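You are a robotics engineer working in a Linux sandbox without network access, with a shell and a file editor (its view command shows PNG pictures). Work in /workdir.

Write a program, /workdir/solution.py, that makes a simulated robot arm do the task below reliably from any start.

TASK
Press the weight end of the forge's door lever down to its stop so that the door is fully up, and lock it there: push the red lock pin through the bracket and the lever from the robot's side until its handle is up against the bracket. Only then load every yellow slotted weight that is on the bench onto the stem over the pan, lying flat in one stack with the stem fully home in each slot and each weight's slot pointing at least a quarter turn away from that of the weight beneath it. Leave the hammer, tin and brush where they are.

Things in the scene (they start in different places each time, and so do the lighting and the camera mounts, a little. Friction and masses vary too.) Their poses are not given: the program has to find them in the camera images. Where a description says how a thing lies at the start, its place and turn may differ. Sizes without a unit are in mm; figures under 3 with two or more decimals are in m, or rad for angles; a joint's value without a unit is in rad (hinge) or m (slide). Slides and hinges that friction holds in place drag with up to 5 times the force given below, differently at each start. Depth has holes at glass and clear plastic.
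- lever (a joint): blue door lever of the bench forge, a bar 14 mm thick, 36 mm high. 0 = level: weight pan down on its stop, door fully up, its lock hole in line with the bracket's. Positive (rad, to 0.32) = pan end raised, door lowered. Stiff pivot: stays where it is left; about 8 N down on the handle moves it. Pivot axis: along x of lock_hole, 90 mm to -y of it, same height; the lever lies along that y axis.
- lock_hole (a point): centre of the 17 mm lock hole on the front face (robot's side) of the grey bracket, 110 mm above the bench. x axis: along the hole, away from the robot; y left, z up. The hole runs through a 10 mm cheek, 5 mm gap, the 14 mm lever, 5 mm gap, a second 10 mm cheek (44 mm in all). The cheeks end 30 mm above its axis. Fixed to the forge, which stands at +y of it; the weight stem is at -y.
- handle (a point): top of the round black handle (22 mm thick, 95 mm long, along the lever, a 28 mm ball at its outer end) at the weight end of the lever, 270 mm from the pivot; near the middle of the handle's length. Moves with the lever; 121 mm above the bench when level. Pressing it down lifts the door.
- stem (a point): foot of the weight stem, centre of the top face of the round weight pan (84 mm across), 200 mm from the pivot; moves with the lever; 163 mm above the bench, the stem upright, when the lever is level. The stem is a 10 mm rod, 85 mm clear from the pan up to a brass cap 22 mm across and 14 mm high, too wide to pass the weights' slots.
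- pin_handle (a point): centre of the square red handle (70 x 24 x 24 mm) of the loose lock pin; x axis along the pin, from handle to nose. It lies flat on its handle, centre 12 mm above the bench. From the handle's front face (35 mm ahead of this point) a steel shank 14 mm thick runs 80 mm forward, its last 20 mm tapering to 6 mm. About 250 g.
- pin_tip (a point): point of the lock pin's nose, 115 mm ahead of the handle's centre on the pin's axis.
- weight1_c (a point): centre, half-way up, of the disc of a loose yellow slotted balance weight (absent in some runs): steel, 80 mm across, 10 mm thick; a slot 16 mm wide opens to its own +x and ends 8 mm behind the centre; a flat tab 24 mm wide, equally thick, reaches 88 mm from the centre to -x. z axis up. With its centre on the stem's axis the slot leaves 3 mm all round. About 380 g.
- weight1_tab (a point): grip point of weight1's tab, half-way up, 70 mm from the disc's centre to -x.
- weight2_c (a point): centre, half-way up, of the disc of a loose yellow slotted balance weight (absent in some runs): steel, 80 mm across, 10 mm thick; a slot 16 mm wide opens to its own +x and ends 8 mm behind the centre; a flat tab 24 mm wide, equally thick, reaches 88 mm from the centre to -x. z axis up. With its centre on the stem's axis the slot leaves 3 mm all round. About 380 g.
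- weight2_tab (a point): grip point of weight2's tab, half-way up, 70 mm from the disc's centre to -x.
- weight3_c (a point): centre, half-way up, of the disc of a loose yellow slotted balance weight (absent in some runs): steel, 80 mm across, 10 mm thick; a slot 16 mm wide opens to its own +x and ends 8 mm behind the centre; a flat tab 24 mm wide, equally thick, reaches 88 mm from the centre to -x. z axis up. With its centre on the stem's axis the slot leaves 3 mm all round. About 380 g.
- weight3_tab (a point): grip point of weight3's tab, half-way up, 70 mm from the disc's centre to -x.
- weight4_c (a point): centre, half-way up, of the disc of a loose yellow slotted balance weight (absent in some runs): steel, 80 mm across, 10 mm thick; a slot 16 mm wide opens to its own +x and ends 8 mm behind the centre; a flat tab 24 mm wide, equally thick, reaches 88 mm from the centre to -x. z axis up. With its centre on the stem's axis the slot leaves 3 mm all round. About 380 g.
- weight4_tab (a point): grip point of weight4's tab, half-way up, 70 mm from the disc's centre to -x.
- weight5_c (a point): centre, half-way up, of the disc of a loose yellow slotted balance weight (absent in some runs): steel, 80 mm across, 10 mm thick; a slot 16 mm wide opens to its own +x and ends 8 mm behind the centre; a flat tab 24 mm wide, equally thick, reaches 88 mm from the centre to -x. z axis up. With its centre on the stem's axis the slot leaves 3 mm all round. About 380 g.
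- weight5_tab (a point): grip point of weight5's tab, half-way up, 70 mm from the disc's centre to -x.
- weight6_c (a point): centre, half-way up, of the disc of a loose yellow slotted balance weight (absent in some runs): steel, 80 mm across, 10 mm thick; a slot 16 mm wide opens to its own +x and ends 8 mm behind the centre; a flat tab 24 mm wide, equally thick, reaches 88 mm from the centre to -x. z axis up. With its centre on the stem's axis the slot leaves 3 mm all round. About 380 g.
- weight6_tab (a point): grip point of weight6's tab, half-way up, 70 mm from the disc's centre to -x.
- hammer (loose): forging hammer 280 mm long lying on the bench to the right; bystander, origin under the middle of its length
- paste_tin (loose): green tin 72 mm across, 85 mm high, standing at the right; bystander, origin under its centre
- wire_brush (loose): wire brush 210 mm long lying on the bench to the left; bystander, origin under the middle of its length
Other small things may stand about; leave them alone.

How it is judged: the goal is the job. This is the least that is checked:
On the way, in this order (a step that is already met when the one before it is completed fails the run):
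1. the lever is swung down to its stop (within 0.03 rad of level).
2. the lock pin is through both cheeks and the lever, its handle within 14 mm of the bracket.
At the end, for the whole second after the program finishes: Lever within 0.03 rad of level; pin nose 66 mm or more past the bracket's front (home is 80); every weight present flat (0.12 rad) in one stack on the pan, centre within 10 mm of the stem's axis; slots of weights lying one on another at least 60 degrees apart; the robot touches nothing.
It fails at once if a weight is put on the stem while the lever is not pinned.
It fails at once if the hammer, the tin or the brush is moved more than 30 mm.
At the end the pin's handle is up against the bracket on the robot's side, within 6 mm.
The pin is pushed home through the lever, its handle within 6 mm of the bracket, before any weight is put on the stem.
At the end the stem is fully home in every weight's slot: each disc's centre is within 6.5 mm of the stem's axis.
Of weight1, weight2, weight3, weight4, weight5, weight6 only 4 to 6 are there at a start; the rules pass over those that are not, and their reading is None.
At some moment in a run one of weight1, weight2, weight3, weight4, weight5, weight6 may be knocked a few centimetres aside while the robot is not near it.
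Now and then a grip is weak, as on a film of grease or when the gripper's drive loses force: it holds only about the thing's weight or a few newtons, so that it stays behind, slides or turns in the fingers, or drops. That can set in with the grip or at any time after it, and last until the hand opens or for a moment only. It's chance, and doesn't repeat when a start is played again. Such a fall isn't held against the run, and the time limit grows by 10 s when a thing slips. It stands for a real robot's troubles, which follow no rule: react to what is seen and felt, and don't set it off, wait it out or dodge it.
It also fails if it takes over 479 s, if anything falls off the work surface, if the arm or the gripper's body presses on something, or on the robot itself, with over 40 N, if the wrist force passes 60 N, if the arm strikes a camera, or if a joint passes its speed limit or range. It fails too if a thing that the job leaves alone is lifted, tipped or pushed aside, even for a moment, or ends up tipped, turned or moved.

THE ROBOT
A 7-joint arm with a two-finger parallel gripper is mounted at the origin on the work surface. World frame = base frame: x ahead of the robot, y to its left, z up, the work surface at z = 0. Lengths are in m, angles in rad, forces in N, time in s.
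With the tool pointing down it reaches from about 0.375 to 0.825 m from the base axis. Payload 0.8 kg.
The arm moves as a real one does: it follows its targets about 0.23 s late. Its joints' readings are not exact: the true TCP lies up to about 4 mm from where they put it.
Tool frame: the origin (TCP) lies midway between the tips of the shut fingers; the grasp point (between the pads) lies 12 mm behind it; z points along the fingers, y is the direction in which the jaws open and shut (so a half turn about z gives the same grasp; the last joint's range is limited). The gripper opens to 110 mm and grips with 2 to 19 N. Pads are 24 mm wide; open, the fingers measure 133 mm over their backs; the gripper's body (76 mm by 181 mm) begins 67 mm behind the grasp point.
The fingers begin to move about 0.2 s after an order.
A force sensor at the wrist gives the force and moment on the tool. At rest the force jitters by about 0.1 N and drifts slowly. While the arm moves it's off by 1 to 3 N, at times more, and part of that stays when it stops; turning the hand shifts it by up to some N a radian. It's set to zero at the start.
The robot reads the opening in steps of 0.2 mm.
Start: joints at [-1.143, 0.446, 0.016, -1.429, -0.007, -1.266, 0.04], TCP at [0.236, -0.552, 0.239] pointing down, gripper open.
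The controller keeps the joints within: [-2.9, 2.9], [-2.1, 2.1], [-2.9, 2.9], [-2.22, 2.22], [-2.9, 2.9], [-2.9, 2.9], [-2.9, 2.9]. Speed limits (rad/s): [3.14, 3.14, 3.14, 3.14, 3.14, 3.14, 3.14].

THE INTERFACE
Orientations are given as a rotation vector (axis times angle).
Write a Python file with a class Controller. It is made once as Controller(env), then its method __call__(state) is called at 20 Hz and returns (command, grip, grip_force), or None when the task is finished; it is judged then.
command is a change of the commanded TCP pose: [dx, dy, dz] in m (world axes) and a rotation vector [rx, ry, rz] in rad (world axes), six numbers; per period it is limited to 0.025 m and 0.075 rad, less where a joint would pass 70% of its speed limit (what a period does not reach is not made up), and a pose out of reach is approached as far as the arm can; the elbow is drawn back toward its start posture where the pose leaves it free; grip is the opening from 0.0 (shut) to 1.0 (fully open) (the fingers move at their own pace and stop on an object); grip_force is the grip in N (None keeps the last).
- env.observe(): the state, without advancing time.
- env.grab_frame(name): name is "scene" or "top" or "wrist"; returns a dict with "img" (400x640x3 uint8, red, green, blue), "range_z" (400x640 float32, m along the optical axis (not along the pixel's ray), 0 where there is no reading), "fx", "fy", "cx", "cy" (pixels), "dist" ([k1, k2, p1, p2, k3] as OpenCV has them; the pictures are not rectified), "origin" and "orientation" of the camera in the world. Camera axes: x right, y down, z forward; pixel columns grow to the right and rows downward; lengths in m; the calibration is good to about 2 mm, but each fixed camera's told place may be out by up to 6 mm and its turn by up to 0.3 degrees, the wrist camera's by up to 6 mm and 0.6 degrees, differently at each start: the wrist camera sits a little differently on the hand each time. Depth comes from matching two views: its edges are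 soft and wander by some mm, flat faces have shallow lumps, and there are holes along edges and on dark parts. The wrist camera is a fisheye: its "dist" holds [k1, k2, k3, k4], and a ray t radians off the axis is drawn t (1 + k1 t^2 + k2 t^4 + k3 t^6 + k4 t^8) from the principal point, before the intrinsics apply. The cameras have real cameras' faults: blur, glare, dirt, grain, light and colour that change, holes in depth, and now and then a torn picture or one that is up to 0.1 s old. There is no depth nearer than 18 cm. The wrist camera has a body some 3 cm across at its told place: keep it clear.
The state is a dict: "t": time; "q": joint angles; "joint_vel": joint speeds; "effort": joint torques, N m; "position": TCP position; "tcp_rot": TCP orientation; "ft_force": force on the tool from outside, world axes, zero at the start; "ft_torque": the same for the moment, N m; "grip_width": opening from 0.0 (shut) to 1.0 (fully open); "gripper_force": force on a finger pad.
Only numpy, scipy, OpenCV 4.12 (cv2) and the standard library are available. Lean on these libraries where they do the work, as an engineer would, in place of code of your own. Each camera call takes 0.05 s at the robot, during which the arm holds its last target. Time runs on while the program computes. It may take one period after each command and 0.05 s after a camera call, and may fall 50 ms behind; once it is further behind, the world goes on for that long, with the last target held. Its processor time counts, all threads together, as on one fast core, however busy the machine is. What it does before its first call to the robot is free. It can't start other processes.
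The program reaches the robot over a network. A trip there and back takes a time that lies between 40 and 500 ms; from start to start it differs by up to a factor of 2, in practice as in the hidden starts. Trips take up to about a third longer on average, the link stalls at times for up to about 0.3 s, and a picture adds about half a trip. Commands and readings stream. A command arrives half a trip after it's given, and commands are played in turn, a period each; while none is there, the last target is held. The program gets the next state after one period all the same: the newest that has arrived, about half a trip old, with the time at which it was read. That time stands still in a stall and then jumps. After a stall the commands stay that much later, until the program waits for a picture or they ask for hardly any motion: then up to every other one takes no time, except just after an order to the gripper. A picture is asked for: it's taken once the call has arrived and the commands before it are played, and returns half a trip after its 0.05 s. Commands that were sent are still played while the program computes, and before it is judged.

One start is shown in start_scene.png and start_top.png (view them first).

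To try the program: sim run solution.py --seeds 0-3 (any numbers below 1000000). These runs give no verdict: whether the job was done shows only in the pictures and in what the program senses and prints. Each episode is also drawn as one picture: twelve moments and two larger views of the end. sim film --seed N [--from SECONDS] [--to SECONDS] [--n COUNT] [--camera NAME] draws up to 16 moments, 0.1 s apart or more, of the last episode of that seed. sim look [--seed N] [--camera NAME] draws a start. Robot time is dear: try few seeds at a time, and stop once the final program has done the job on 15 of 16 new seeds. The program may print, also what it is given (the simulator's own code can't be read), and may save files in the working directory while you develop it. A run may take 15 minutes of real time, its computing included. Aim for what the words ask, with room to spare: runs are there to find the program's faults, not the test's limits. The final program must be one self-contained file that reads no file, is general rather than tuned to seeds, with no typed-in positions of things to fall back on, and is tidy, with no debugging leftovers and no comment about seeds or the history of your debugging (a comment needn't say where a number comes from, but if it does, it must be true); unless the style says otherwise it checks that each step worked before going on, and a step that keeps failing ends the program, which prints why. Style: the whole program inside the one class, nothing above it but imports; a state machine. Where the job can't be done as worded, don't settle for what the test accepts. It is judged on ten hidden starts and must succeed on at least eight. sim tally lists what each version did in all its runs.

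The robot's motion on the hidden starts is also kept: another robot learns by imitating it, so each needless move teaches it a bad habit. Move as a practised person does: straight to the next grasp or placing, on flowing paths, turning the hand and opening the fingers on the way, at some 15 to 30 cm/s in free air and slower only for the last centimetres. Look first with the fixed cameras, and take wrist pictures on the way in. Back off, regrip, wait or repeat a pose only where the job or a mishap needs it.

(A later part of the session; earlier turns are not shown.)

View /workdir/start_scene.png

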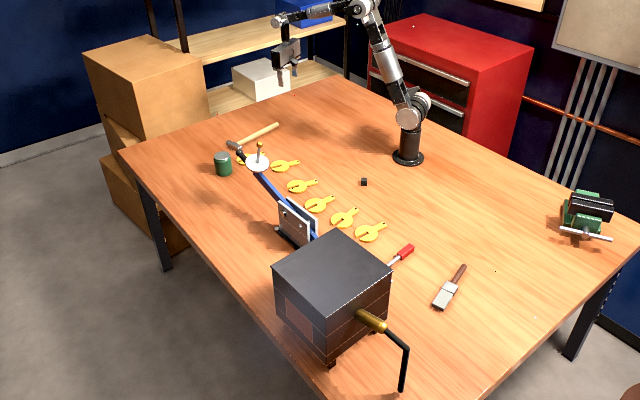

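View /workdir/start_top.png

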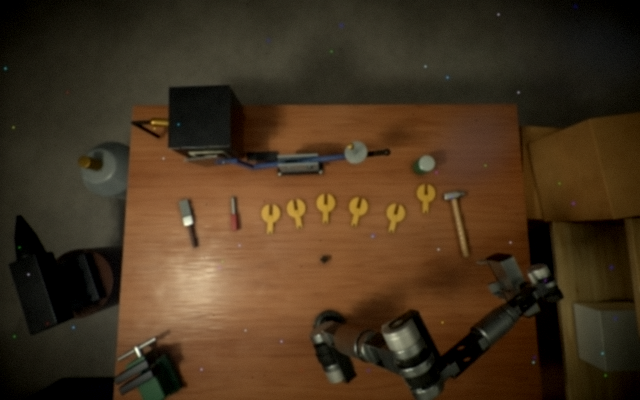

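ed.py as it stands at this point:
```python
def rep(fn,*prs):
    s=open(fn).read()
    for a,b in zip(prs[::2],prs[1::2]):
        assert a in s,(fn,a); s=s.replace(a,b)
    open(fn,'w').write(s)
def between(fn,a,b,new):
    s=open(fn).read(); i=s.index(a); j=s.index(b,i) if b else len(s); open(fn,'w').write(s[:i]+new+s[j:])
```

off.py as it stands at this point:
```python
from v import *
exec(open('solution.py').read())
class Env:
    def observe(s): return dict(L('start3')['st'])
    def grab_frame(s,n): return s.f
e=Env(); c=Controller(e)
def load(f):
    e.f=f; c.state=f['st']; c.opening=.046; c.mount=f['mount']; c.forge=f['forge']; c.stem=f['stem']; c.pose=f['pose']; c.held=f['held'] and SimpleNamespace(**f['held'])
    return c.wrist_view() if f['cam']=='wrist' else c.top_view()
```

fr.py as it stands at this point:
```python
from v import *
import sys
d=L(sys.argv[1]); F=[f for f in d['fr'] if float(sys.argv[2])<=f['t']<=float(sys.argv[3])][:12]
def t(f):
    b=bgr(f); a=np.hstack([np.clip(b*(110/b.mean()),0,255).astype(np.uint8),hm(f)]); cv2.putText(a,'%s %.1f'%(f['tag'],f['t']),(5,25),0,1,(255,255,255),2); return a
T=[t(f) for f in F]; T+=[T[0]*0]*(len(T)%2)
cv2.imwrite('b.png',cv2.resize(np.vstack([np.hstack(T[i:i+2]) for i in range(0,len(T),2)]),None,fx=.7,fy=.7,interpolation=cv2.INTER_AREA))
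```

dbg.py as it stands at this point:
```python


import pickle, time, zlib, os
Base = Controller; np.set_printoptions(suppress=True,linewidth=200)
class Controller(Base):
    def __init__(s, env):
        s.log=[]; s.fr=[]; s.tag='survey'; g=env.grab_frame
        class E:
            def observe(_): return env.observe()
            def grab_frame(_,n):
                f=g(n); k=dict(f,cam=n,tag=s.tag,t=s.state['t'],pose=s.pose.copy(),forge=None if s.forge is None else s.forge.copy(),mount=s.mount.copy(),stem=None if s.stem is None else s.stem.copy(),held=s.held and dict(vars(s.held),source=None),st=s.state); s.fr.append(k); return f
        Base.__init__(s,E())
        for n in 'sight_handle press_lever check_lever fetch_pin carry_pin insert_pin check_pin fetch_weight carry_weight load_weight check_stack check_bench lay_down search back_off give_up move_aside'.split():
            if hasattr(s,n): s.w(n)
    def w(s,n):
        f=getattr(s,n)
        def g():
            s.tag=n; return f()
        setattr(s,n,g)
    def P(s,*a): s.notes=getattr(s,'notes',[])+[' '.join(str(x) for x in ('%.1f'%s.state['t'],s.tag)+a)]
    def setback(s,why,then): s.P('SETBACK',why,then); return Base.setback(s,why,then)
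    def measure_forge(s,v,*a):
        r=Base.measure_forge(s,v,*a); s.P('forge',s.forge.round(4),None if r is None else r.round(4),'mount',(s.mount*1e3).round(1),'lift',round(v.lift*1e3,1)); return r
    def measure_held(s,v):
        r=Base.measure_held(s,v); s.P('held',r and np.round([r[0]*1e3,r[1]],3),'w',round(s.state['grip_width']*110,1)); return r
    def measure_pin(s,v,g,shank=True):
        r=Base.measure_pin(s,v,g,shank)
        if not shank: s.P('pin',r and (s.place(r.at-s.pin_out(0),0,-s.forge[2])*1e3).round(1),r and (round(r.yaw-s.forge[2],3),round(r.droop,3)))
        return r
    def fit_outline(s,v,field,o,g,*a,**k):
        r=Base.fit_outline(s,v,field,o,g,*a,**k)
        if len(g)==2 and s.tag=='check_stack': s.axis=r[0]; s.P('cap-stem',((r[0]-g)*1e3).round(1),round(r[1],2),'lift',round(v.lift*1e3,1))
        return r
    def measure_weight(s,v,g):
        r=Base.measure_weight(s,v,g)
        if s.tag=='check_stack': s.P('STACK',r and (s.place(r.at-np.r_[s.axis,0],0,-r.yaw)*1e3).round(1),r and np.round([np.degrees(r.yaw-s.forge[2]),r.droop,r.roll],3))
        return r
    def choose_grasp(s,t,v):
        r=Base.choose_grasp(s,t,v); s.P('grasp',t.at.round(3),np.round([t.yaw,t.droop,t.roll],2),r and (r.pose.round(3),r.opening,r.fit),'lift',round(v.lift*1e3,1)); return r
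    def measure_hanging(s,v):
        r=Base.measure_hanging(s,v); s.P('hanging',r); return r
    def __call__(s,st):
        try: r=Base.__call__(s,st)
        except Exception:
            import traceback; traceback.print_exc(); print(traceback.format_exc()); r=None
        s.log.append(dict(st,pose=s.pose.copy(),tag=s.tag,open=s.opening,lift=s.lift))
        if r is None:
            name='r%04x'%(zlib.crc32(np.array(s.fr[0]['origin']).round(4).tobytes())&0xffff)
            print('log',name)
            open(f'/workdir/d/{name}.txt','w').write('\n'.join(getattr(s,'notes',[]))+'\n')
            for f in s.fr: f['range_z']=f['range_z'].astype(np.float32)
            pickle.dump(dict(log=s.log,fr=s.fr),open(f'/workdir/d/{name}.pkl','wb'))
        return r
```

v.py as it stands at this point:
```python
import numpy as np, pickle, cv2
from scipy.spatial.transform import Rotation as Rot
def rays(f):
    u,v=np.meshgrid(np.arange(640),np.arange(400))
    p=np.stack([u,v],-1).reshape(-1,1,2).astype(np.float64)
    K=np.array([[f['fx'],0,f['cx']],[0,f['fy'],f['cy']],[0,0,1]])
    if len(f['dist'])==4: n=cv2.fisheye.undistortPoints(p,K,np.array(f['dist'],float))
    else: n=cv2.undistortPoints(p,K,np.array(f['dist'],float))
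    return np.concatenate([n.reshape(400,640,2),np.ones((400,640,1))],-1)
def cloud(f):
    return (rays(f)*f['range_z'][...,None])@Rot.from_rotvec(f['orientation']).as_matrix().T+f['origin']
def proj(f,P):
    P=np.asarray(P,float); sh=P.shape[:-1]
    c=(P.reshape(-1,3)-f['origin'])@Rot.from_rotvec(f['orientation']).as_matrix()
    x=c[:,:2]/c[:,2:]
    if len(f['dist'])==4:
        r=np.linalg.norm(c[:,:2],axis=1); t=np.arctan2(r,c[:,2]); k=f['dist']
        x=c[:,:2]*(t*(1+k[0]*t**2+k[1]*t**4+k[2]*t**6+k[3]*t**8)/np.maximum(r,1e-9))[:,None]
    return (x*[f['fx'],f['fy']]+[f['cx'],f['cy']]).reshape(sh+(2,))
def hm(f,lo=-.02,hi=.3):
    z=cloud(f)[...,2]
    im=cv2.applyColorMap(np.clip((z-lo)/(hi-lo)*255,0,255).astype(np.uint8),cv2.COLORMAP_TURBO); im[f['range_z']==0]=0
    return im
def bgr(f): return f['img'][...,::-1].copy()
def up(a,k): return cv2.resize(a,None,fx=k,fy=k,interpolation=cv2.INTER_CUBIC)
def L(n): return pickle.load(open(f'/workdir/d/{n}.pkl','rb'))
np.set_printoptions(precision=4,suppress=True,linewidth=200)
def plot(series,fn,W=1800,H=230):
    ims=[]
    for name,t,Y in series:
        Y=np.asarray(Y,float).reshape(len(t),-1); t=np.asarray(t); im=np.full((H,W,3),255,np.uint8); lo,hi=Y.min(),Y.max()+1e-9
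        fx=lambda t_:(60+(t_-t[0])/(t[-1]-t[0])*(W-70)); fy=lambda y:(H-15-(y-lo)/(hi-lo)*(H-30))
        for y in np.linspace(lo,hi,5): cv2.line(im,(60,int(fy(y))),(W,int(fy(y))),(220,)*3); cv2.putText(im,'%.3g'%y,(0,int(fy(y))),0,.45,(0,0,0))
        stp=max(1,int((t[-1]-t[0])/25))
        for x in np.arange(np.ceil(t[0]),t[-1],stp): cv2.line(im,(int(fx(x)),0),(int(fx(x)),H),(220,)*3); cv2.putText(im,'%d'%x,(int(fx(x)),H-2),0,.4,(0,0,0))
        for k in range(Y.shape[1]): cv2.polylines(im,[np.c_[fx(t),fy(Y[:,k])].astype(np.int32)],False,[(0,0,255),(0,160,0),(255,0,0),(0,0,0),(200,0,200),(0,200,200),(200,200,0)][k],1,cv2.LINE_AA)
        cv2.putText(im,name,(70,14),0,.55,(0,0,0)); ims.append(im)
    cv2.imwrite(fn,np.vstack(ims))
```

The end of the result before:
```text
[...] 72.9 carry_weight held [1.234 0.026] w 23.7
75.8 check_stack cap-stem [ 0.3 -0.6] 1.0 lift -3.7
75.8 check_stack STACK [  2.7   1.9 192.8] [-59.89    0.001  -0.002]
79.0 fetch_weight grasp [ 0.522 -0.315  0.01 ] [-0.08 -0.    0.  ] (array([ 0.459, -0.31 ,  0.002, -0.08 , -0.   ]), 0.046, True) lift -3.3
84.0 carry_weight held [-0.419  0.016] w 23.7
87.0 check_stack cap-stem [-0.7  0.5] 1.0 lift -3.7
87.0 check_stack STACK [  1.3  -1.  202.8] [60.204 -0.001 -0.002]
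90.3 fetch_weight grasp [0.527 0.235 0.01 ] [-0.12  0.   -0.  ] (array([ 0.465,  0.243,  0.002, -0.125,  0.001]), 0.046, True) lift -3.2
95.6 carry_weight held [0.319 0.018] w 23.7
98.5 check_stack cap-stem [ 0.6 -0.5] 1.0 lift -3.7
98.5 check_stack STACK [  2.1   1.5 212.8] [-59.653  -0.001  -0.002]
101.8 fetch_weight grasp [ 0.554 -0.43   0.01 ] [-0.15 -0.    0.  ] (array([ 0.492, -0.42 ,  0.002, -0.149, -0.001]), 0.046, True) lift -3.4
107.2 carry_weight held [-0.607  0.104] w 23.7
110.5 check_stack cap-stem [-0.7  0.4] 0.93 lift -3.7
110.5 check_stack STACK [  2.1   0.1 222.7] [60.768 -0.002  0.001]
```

```bash
cd /workdir; python3 - <<'E'
from ed import *
rep('dbg.py',"for f in s.fr: f['range_z']=f['range_z'].astype(np.float32)","for f in s.fr: f['range_z']=cv2.imencode('.png',np.clip(f['range_z']*1e4,0,65535).round().astype(np.uint16))[1]; f['img']=cv2.imencode('.jpg' if f['cam']=='wrist' else '.png',f['img'])[1]")
rep('v.py',"def L(n): return pickle.load(open(f'/workdir/d/{n}.pkl','rb'))","""def L(n):
    d=pickle.load(open(f'/workdir/d/{n}.pkl','rb'))
    for f in d.get('fr',[]):
        if f['range_z'].dtype==np.uint8: f['range_z']=cv2.imdecode(f['range_z'],-1).astype(np.float32)/1e4; f['img']=cv2.imdecode(f['img'],-1)
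    return d""")
E
python3 -c "
from off import *
ims=[]
for n,k in (('r3b80',0),('r3b80',1),('re223',0),('r862c',0)):
  d=L(n); f=[f for f in d['fr'] if f['tag']=='carry_pin'][k]; v=load(f); print(c.measure_held(v))
  v.turn,v.origin=v.in_hand
  im=up(cv2.cvtColor((v.blind*150).astype(np.uint8),8),3); im=cv2.addWeighted(im,.5,up(bgr(f),3),.8,0)
  for e_ in c.project(v,np.vstack([c.pin_shank,c.pin_ends])+c.held.at): cv2.line(im,*[tuple((q*3+1).astype(int).tolist()) for q in e_],(0,255,0))
  ims.append(im[:,660:1120])
  l=[x for x in d['log'] if x['tag'] in ('press_lever','check_lever')]; i=np.argmax([x['ft_force'][2] for x in l]); print(n,'stop z',l[i]['position'][2]+l[i]['lift'],l[i]['ft_force'], [(round(x['position'][2]+x['lift'],4),round(x['ft_force'][2],1)) for x in l[i-30:i:3]])
cv2.imwrite('a.png',np.hstack(ims))
" | sed 's/np.float64//g'; python3 fr.py r1e43 0 6
```

View /workdir/a.png

View /workdir/b.png

```text
((-0.0014112857928871448), (-0.08433612460791942))
r3b80 stop z 0.11879041054440967 [-7.516   4.1564 17.7533] [((0.1234), (5.7)), ((0.1228), (5.8)), ((0.1216), (6.2)), ((0.1206), (6.1)), ((0.1198), (6.0)), ((0.1189), (8.1)), ((0.1189), (10.3)), ((0.1189), (11.7)), ((0.1188), (14.8)), ((0.1188), (17.3))]
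((-0.002335442702727439), (-0.11447165991232192))
r3b80 stop z 0.11879041054440967 [-7.516   4.1564 17.7533] [((0.1234), (5.7)), ((0.1228), (5.8)), ((0.1216), (6.2)), ((0.1206), (6.1)), ((0.1198), (6.0)), ((0.1189), (8.1)), ((0.1189), (10.3)), ((0.1189), (11.7)), ((0.1188), (14.8)), ((0.1188), (17.3))]
((-0.000978404955710259), (-0.06048692163827778))
re223 stop z 0.11853419435426346 [-6.2013  4.2332 19.1916] [((0.1236), (6.4)), ((0.1223), (6.3)), ((0.1212), (6.2)), ((0.1205), (6.7)), ((0.1194), (6.7)), ((0.1187), (8.8)), ((0.1187), (10.7)), ((0.1186), (12.7)), ((0.1186), (15.6)), ((0.1185), (17.8))]
((-0.0001915440461149674), (0.0014737895545459479))
r862c stop z 0.12079921091241896 [-7.139   6.1091 24.1436] [((0.1244), (6.3)), ((0.1235), (6.3)), ((0.1223), (6.6)), ((0.1215), (6.5)), ((0.121), (9.2)), ((0.121), (11.7)), ((0.121), (13.0)), ((0.1209), (16.9)), ((0.1209), (19.0)), ((0.1208), (22.0))]
```

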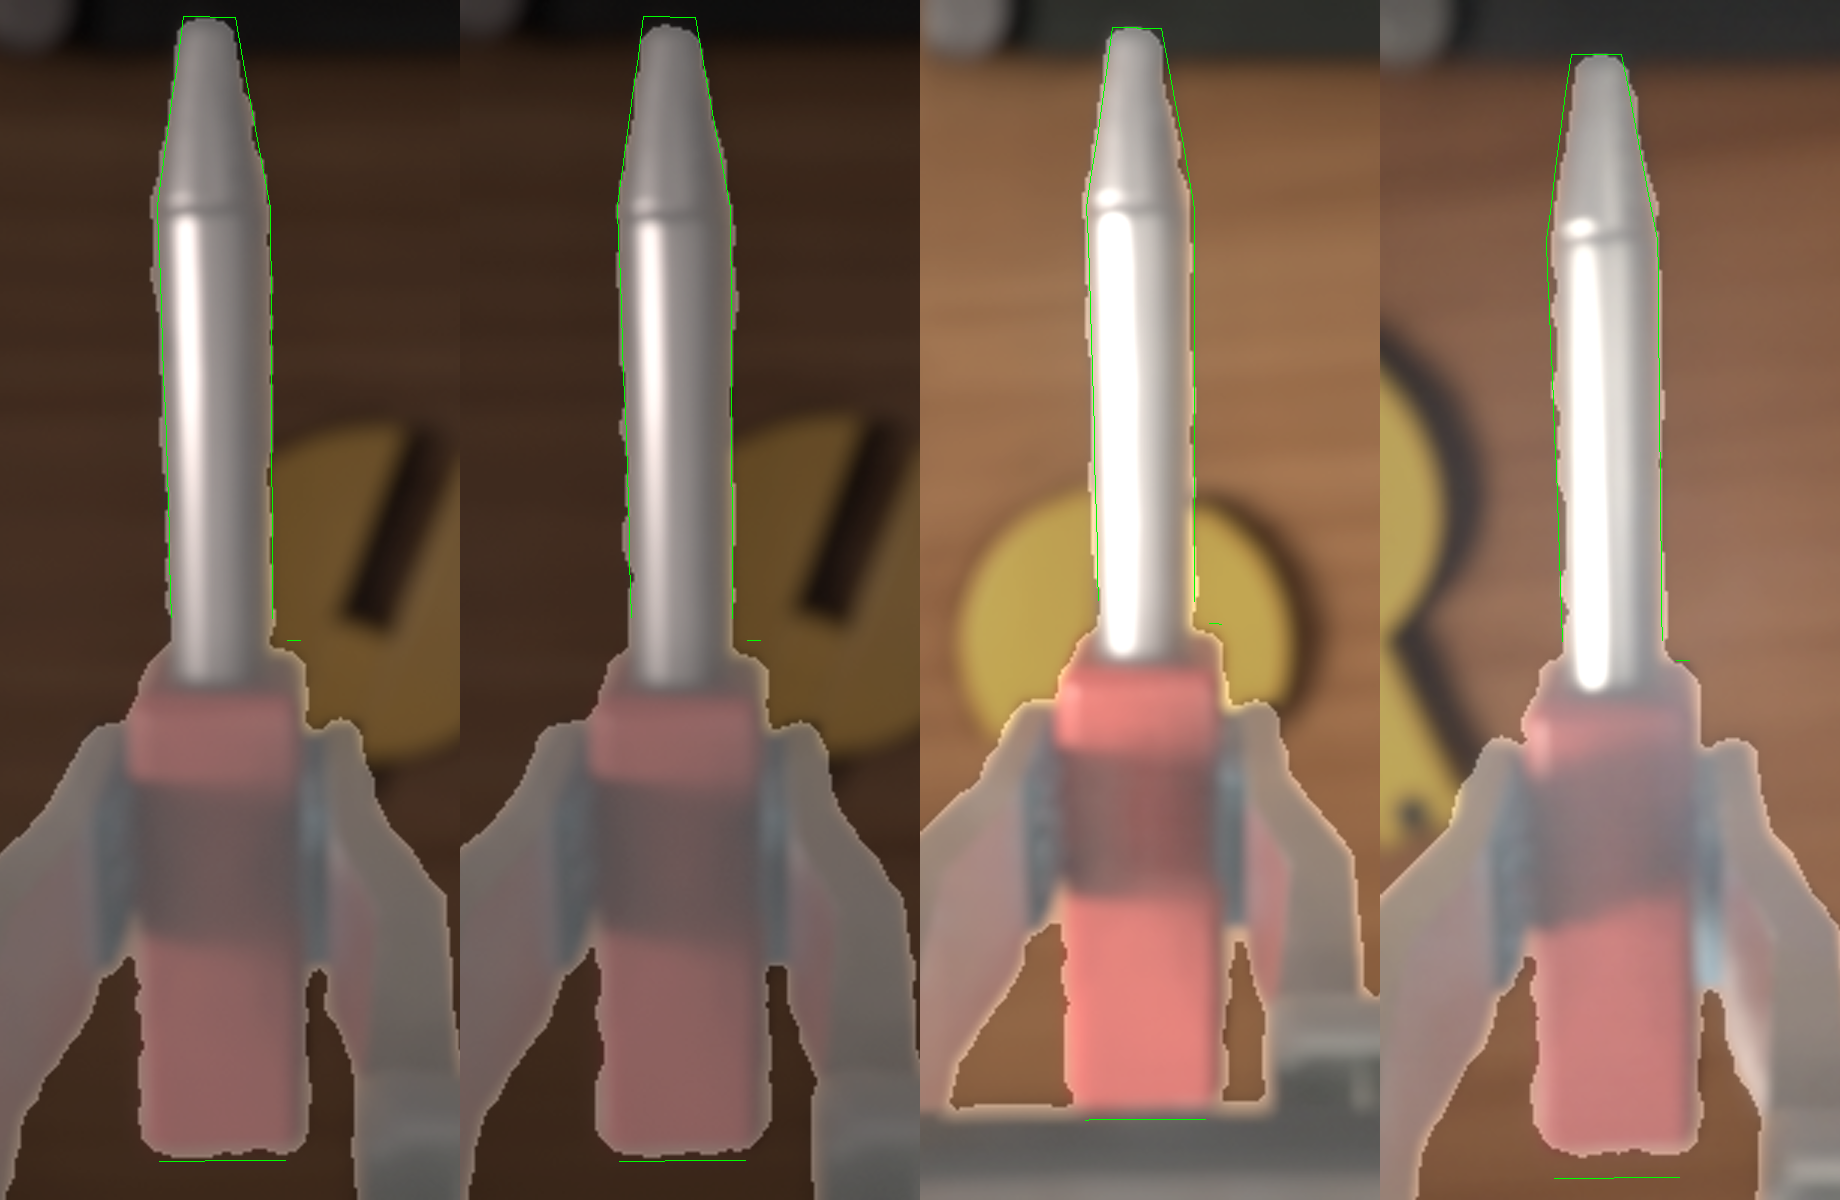

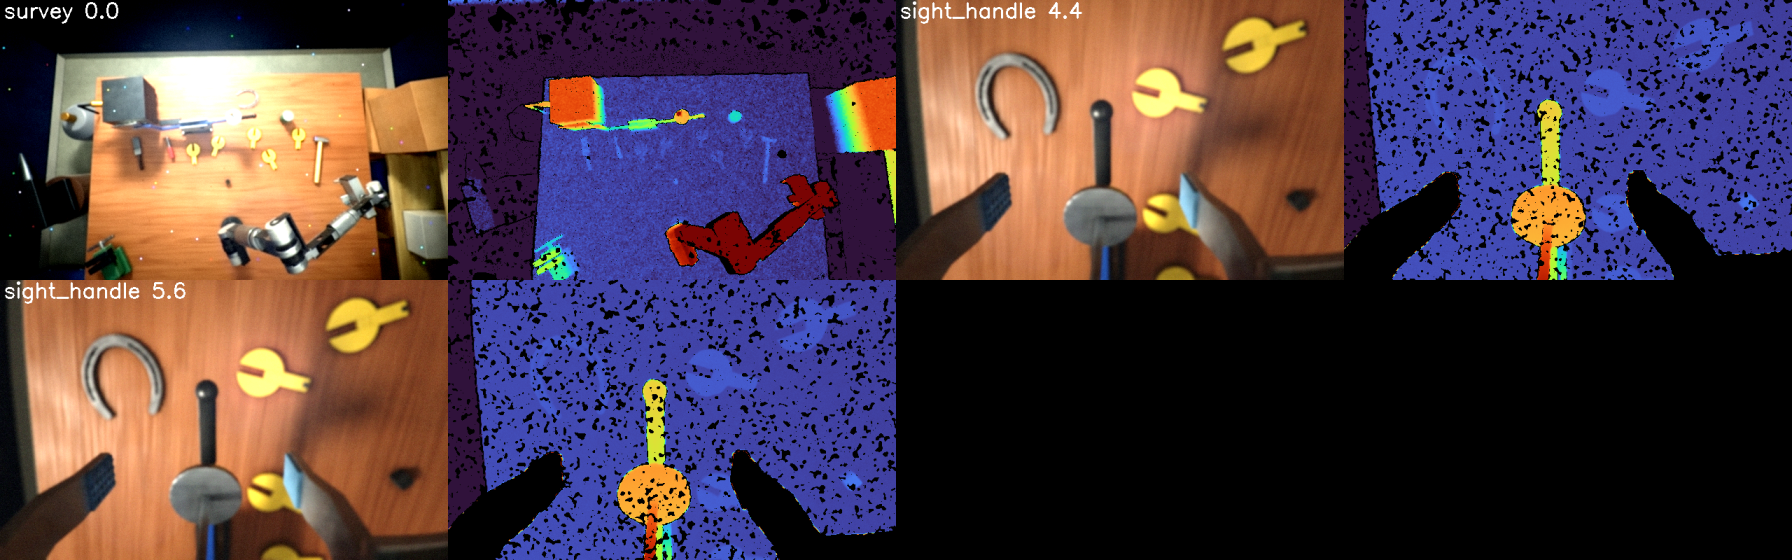

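```bash
cd /workdir; cat > t8.py <<'E'
from off import *
for n in ('r862c','r3b80','re223'):
  d=L(n); print(n)
  for f in d['fr'][1:]:
    if f['tag'] in ('check_lever','check_pin','sight_handle','fetch_pin','fetch_weight') and f['t']<55:
      v=load(f); P=v.points.reshape(-1,3); Q=c.place(P-np.r_[c.forge[:2],0],0,-c.forge[2]); o=''
      if f['tag'] in ('check_lever','check_pin'):
        m=(abs(abs(Q[:,0])-.017)<.003)&(abs(Q[:,2]-.14)<.004)&(Q[:,1]>-.03)&(Q[:,1]<.12); o+=' cheek %.2f'%(np.median(Q[m,2])*1e3)
        m=(abs(abs(Q[:,0])-.017)<.003)&(abs(Q[:,2]-.14)<.004)&(abs(Q[:,1])<.2); o+=' len %.1f'%(np.diff(np.percentile(Q[m,1],[.5,99.5]))[0]*1e3/.99)
        m=(abs(Q[:,0])<.004)&(abs(Q[:,2]-.128)<.004)&(abs(Q[:,1])<.14); o+=' bar %s'%(np.polyfit(Q[m,1],Q[m,2],1)*1e3)
      if f['tag'].startswith('fetch'):
        for w in c.spot(v,'weight',f['pose'][:3]+[.06,0,0],.07):
          W=np.concatenate([c.rim,c.slot,c.tab])+[0,0,0]
          ed=lambda p:c.walls_shown(v,c.place(W*p[3],[p[0],p[1],w.at[2]],p[2]),.005)
          o+=' wscale %.4f z %.2f'%(c.fit_outline(v,v.height,ed,[*w.at[:2],w.yaw,1],[.01,.01,.1,.05],7,.005)[0][3],w.at[2]*1e3)
      z=v.height[(abs(v.height)<.003)]
      print(' ',f['tag'],v.tcp,'lift %.2f'%(v.lift*1e3),'sd %.2f'%(z.std()*1e3),o)
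E
python3 t8.py
```

```text
r862c
  sight_handle [ 0.64   -0.1999  0.326 ] lift -1.71 sd 0.90 
  check_lever [0.5878 0.0048 0.2707] lift -1.60 sd 0.84  cheek 140.53 len 160.3 bar [ -0.2577 128.5416]
  fetch_pin [0.4594 0.4484 0.1316] lift -2.00 sd 0.71 
  check_pin [0.6216 0.1639 0.1928] lift -1.95 sd 0.77  cheek 140.60 len 159.5 bar [ -0.4687 128.5619]
  fetch_weight [ 0.4725 -0.213   0.1425] lift -1.94 sd 0.72  wscale 1.0005 z 10.17
  fetch_weight [0.4545 0.0039 0.1439] lift -1.85 sd 0.72  wscale 0.9991 z 10.12
  fetch_weight [ 0.429  -0.3854  0.1439] lift -1.98 sd 0.72  wscale 0.9991 z 10.12
r3b80
  sight_handle [ 0.6316 -0.2424  0.2875] lift -4.40 sd 0.86 
  check_lever [ 0.5565 -0.0382  0.2719] lift -3.17 sd 0.85  cheek 139.96 len 159.0 bar [ -0.2338 127.9728]
  fetch_pin [0.4403 0.4279 0.1383] lift -2.97 sd 0.72 
  fetch_pin [0.4395 0.4299 0.1362] lift -3.06 sd 0.71 
  fetch_pin [0.4398 0.43   0.135 ] lift -3.06 sd 0.71 
  fetch_pin [0.4401 0.4293 0.1363] lift -3.05 sd 0.71 
re223
  sight_handle [ 0.6537 -0.1589  0.3157] lift 2.26 sd 0.90 
  check_lever [0.6041 0.0481 0.2731] lift -3.63 sd 0.86  cheek 139.76 len 158.7 bar [ -0.3251 127.7383]
  fetch_pin [0.4431 0.3673 0.1378] lift -3.22 sd 0.73 
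  fetch_pin [0.443  0.3697 0.1365] lift -3.31 sd 0.73 
  check_pin [0.6377 0.2109 0.1972] lift -3.62 sd 0.79  cheek 139.82 len 158.3 bar [ -0.2606 127.833 ]
  fetch_weight [ 0.5068 -0.0119  0.1387] lift -3.21 sd 0.74  wscale 0.9951 z 10.09
  fetch_weight [ 0.4659 -0.1888  0.1393] lift -3.21 sd 0.73  wscale 0.9932 z 10.15
```

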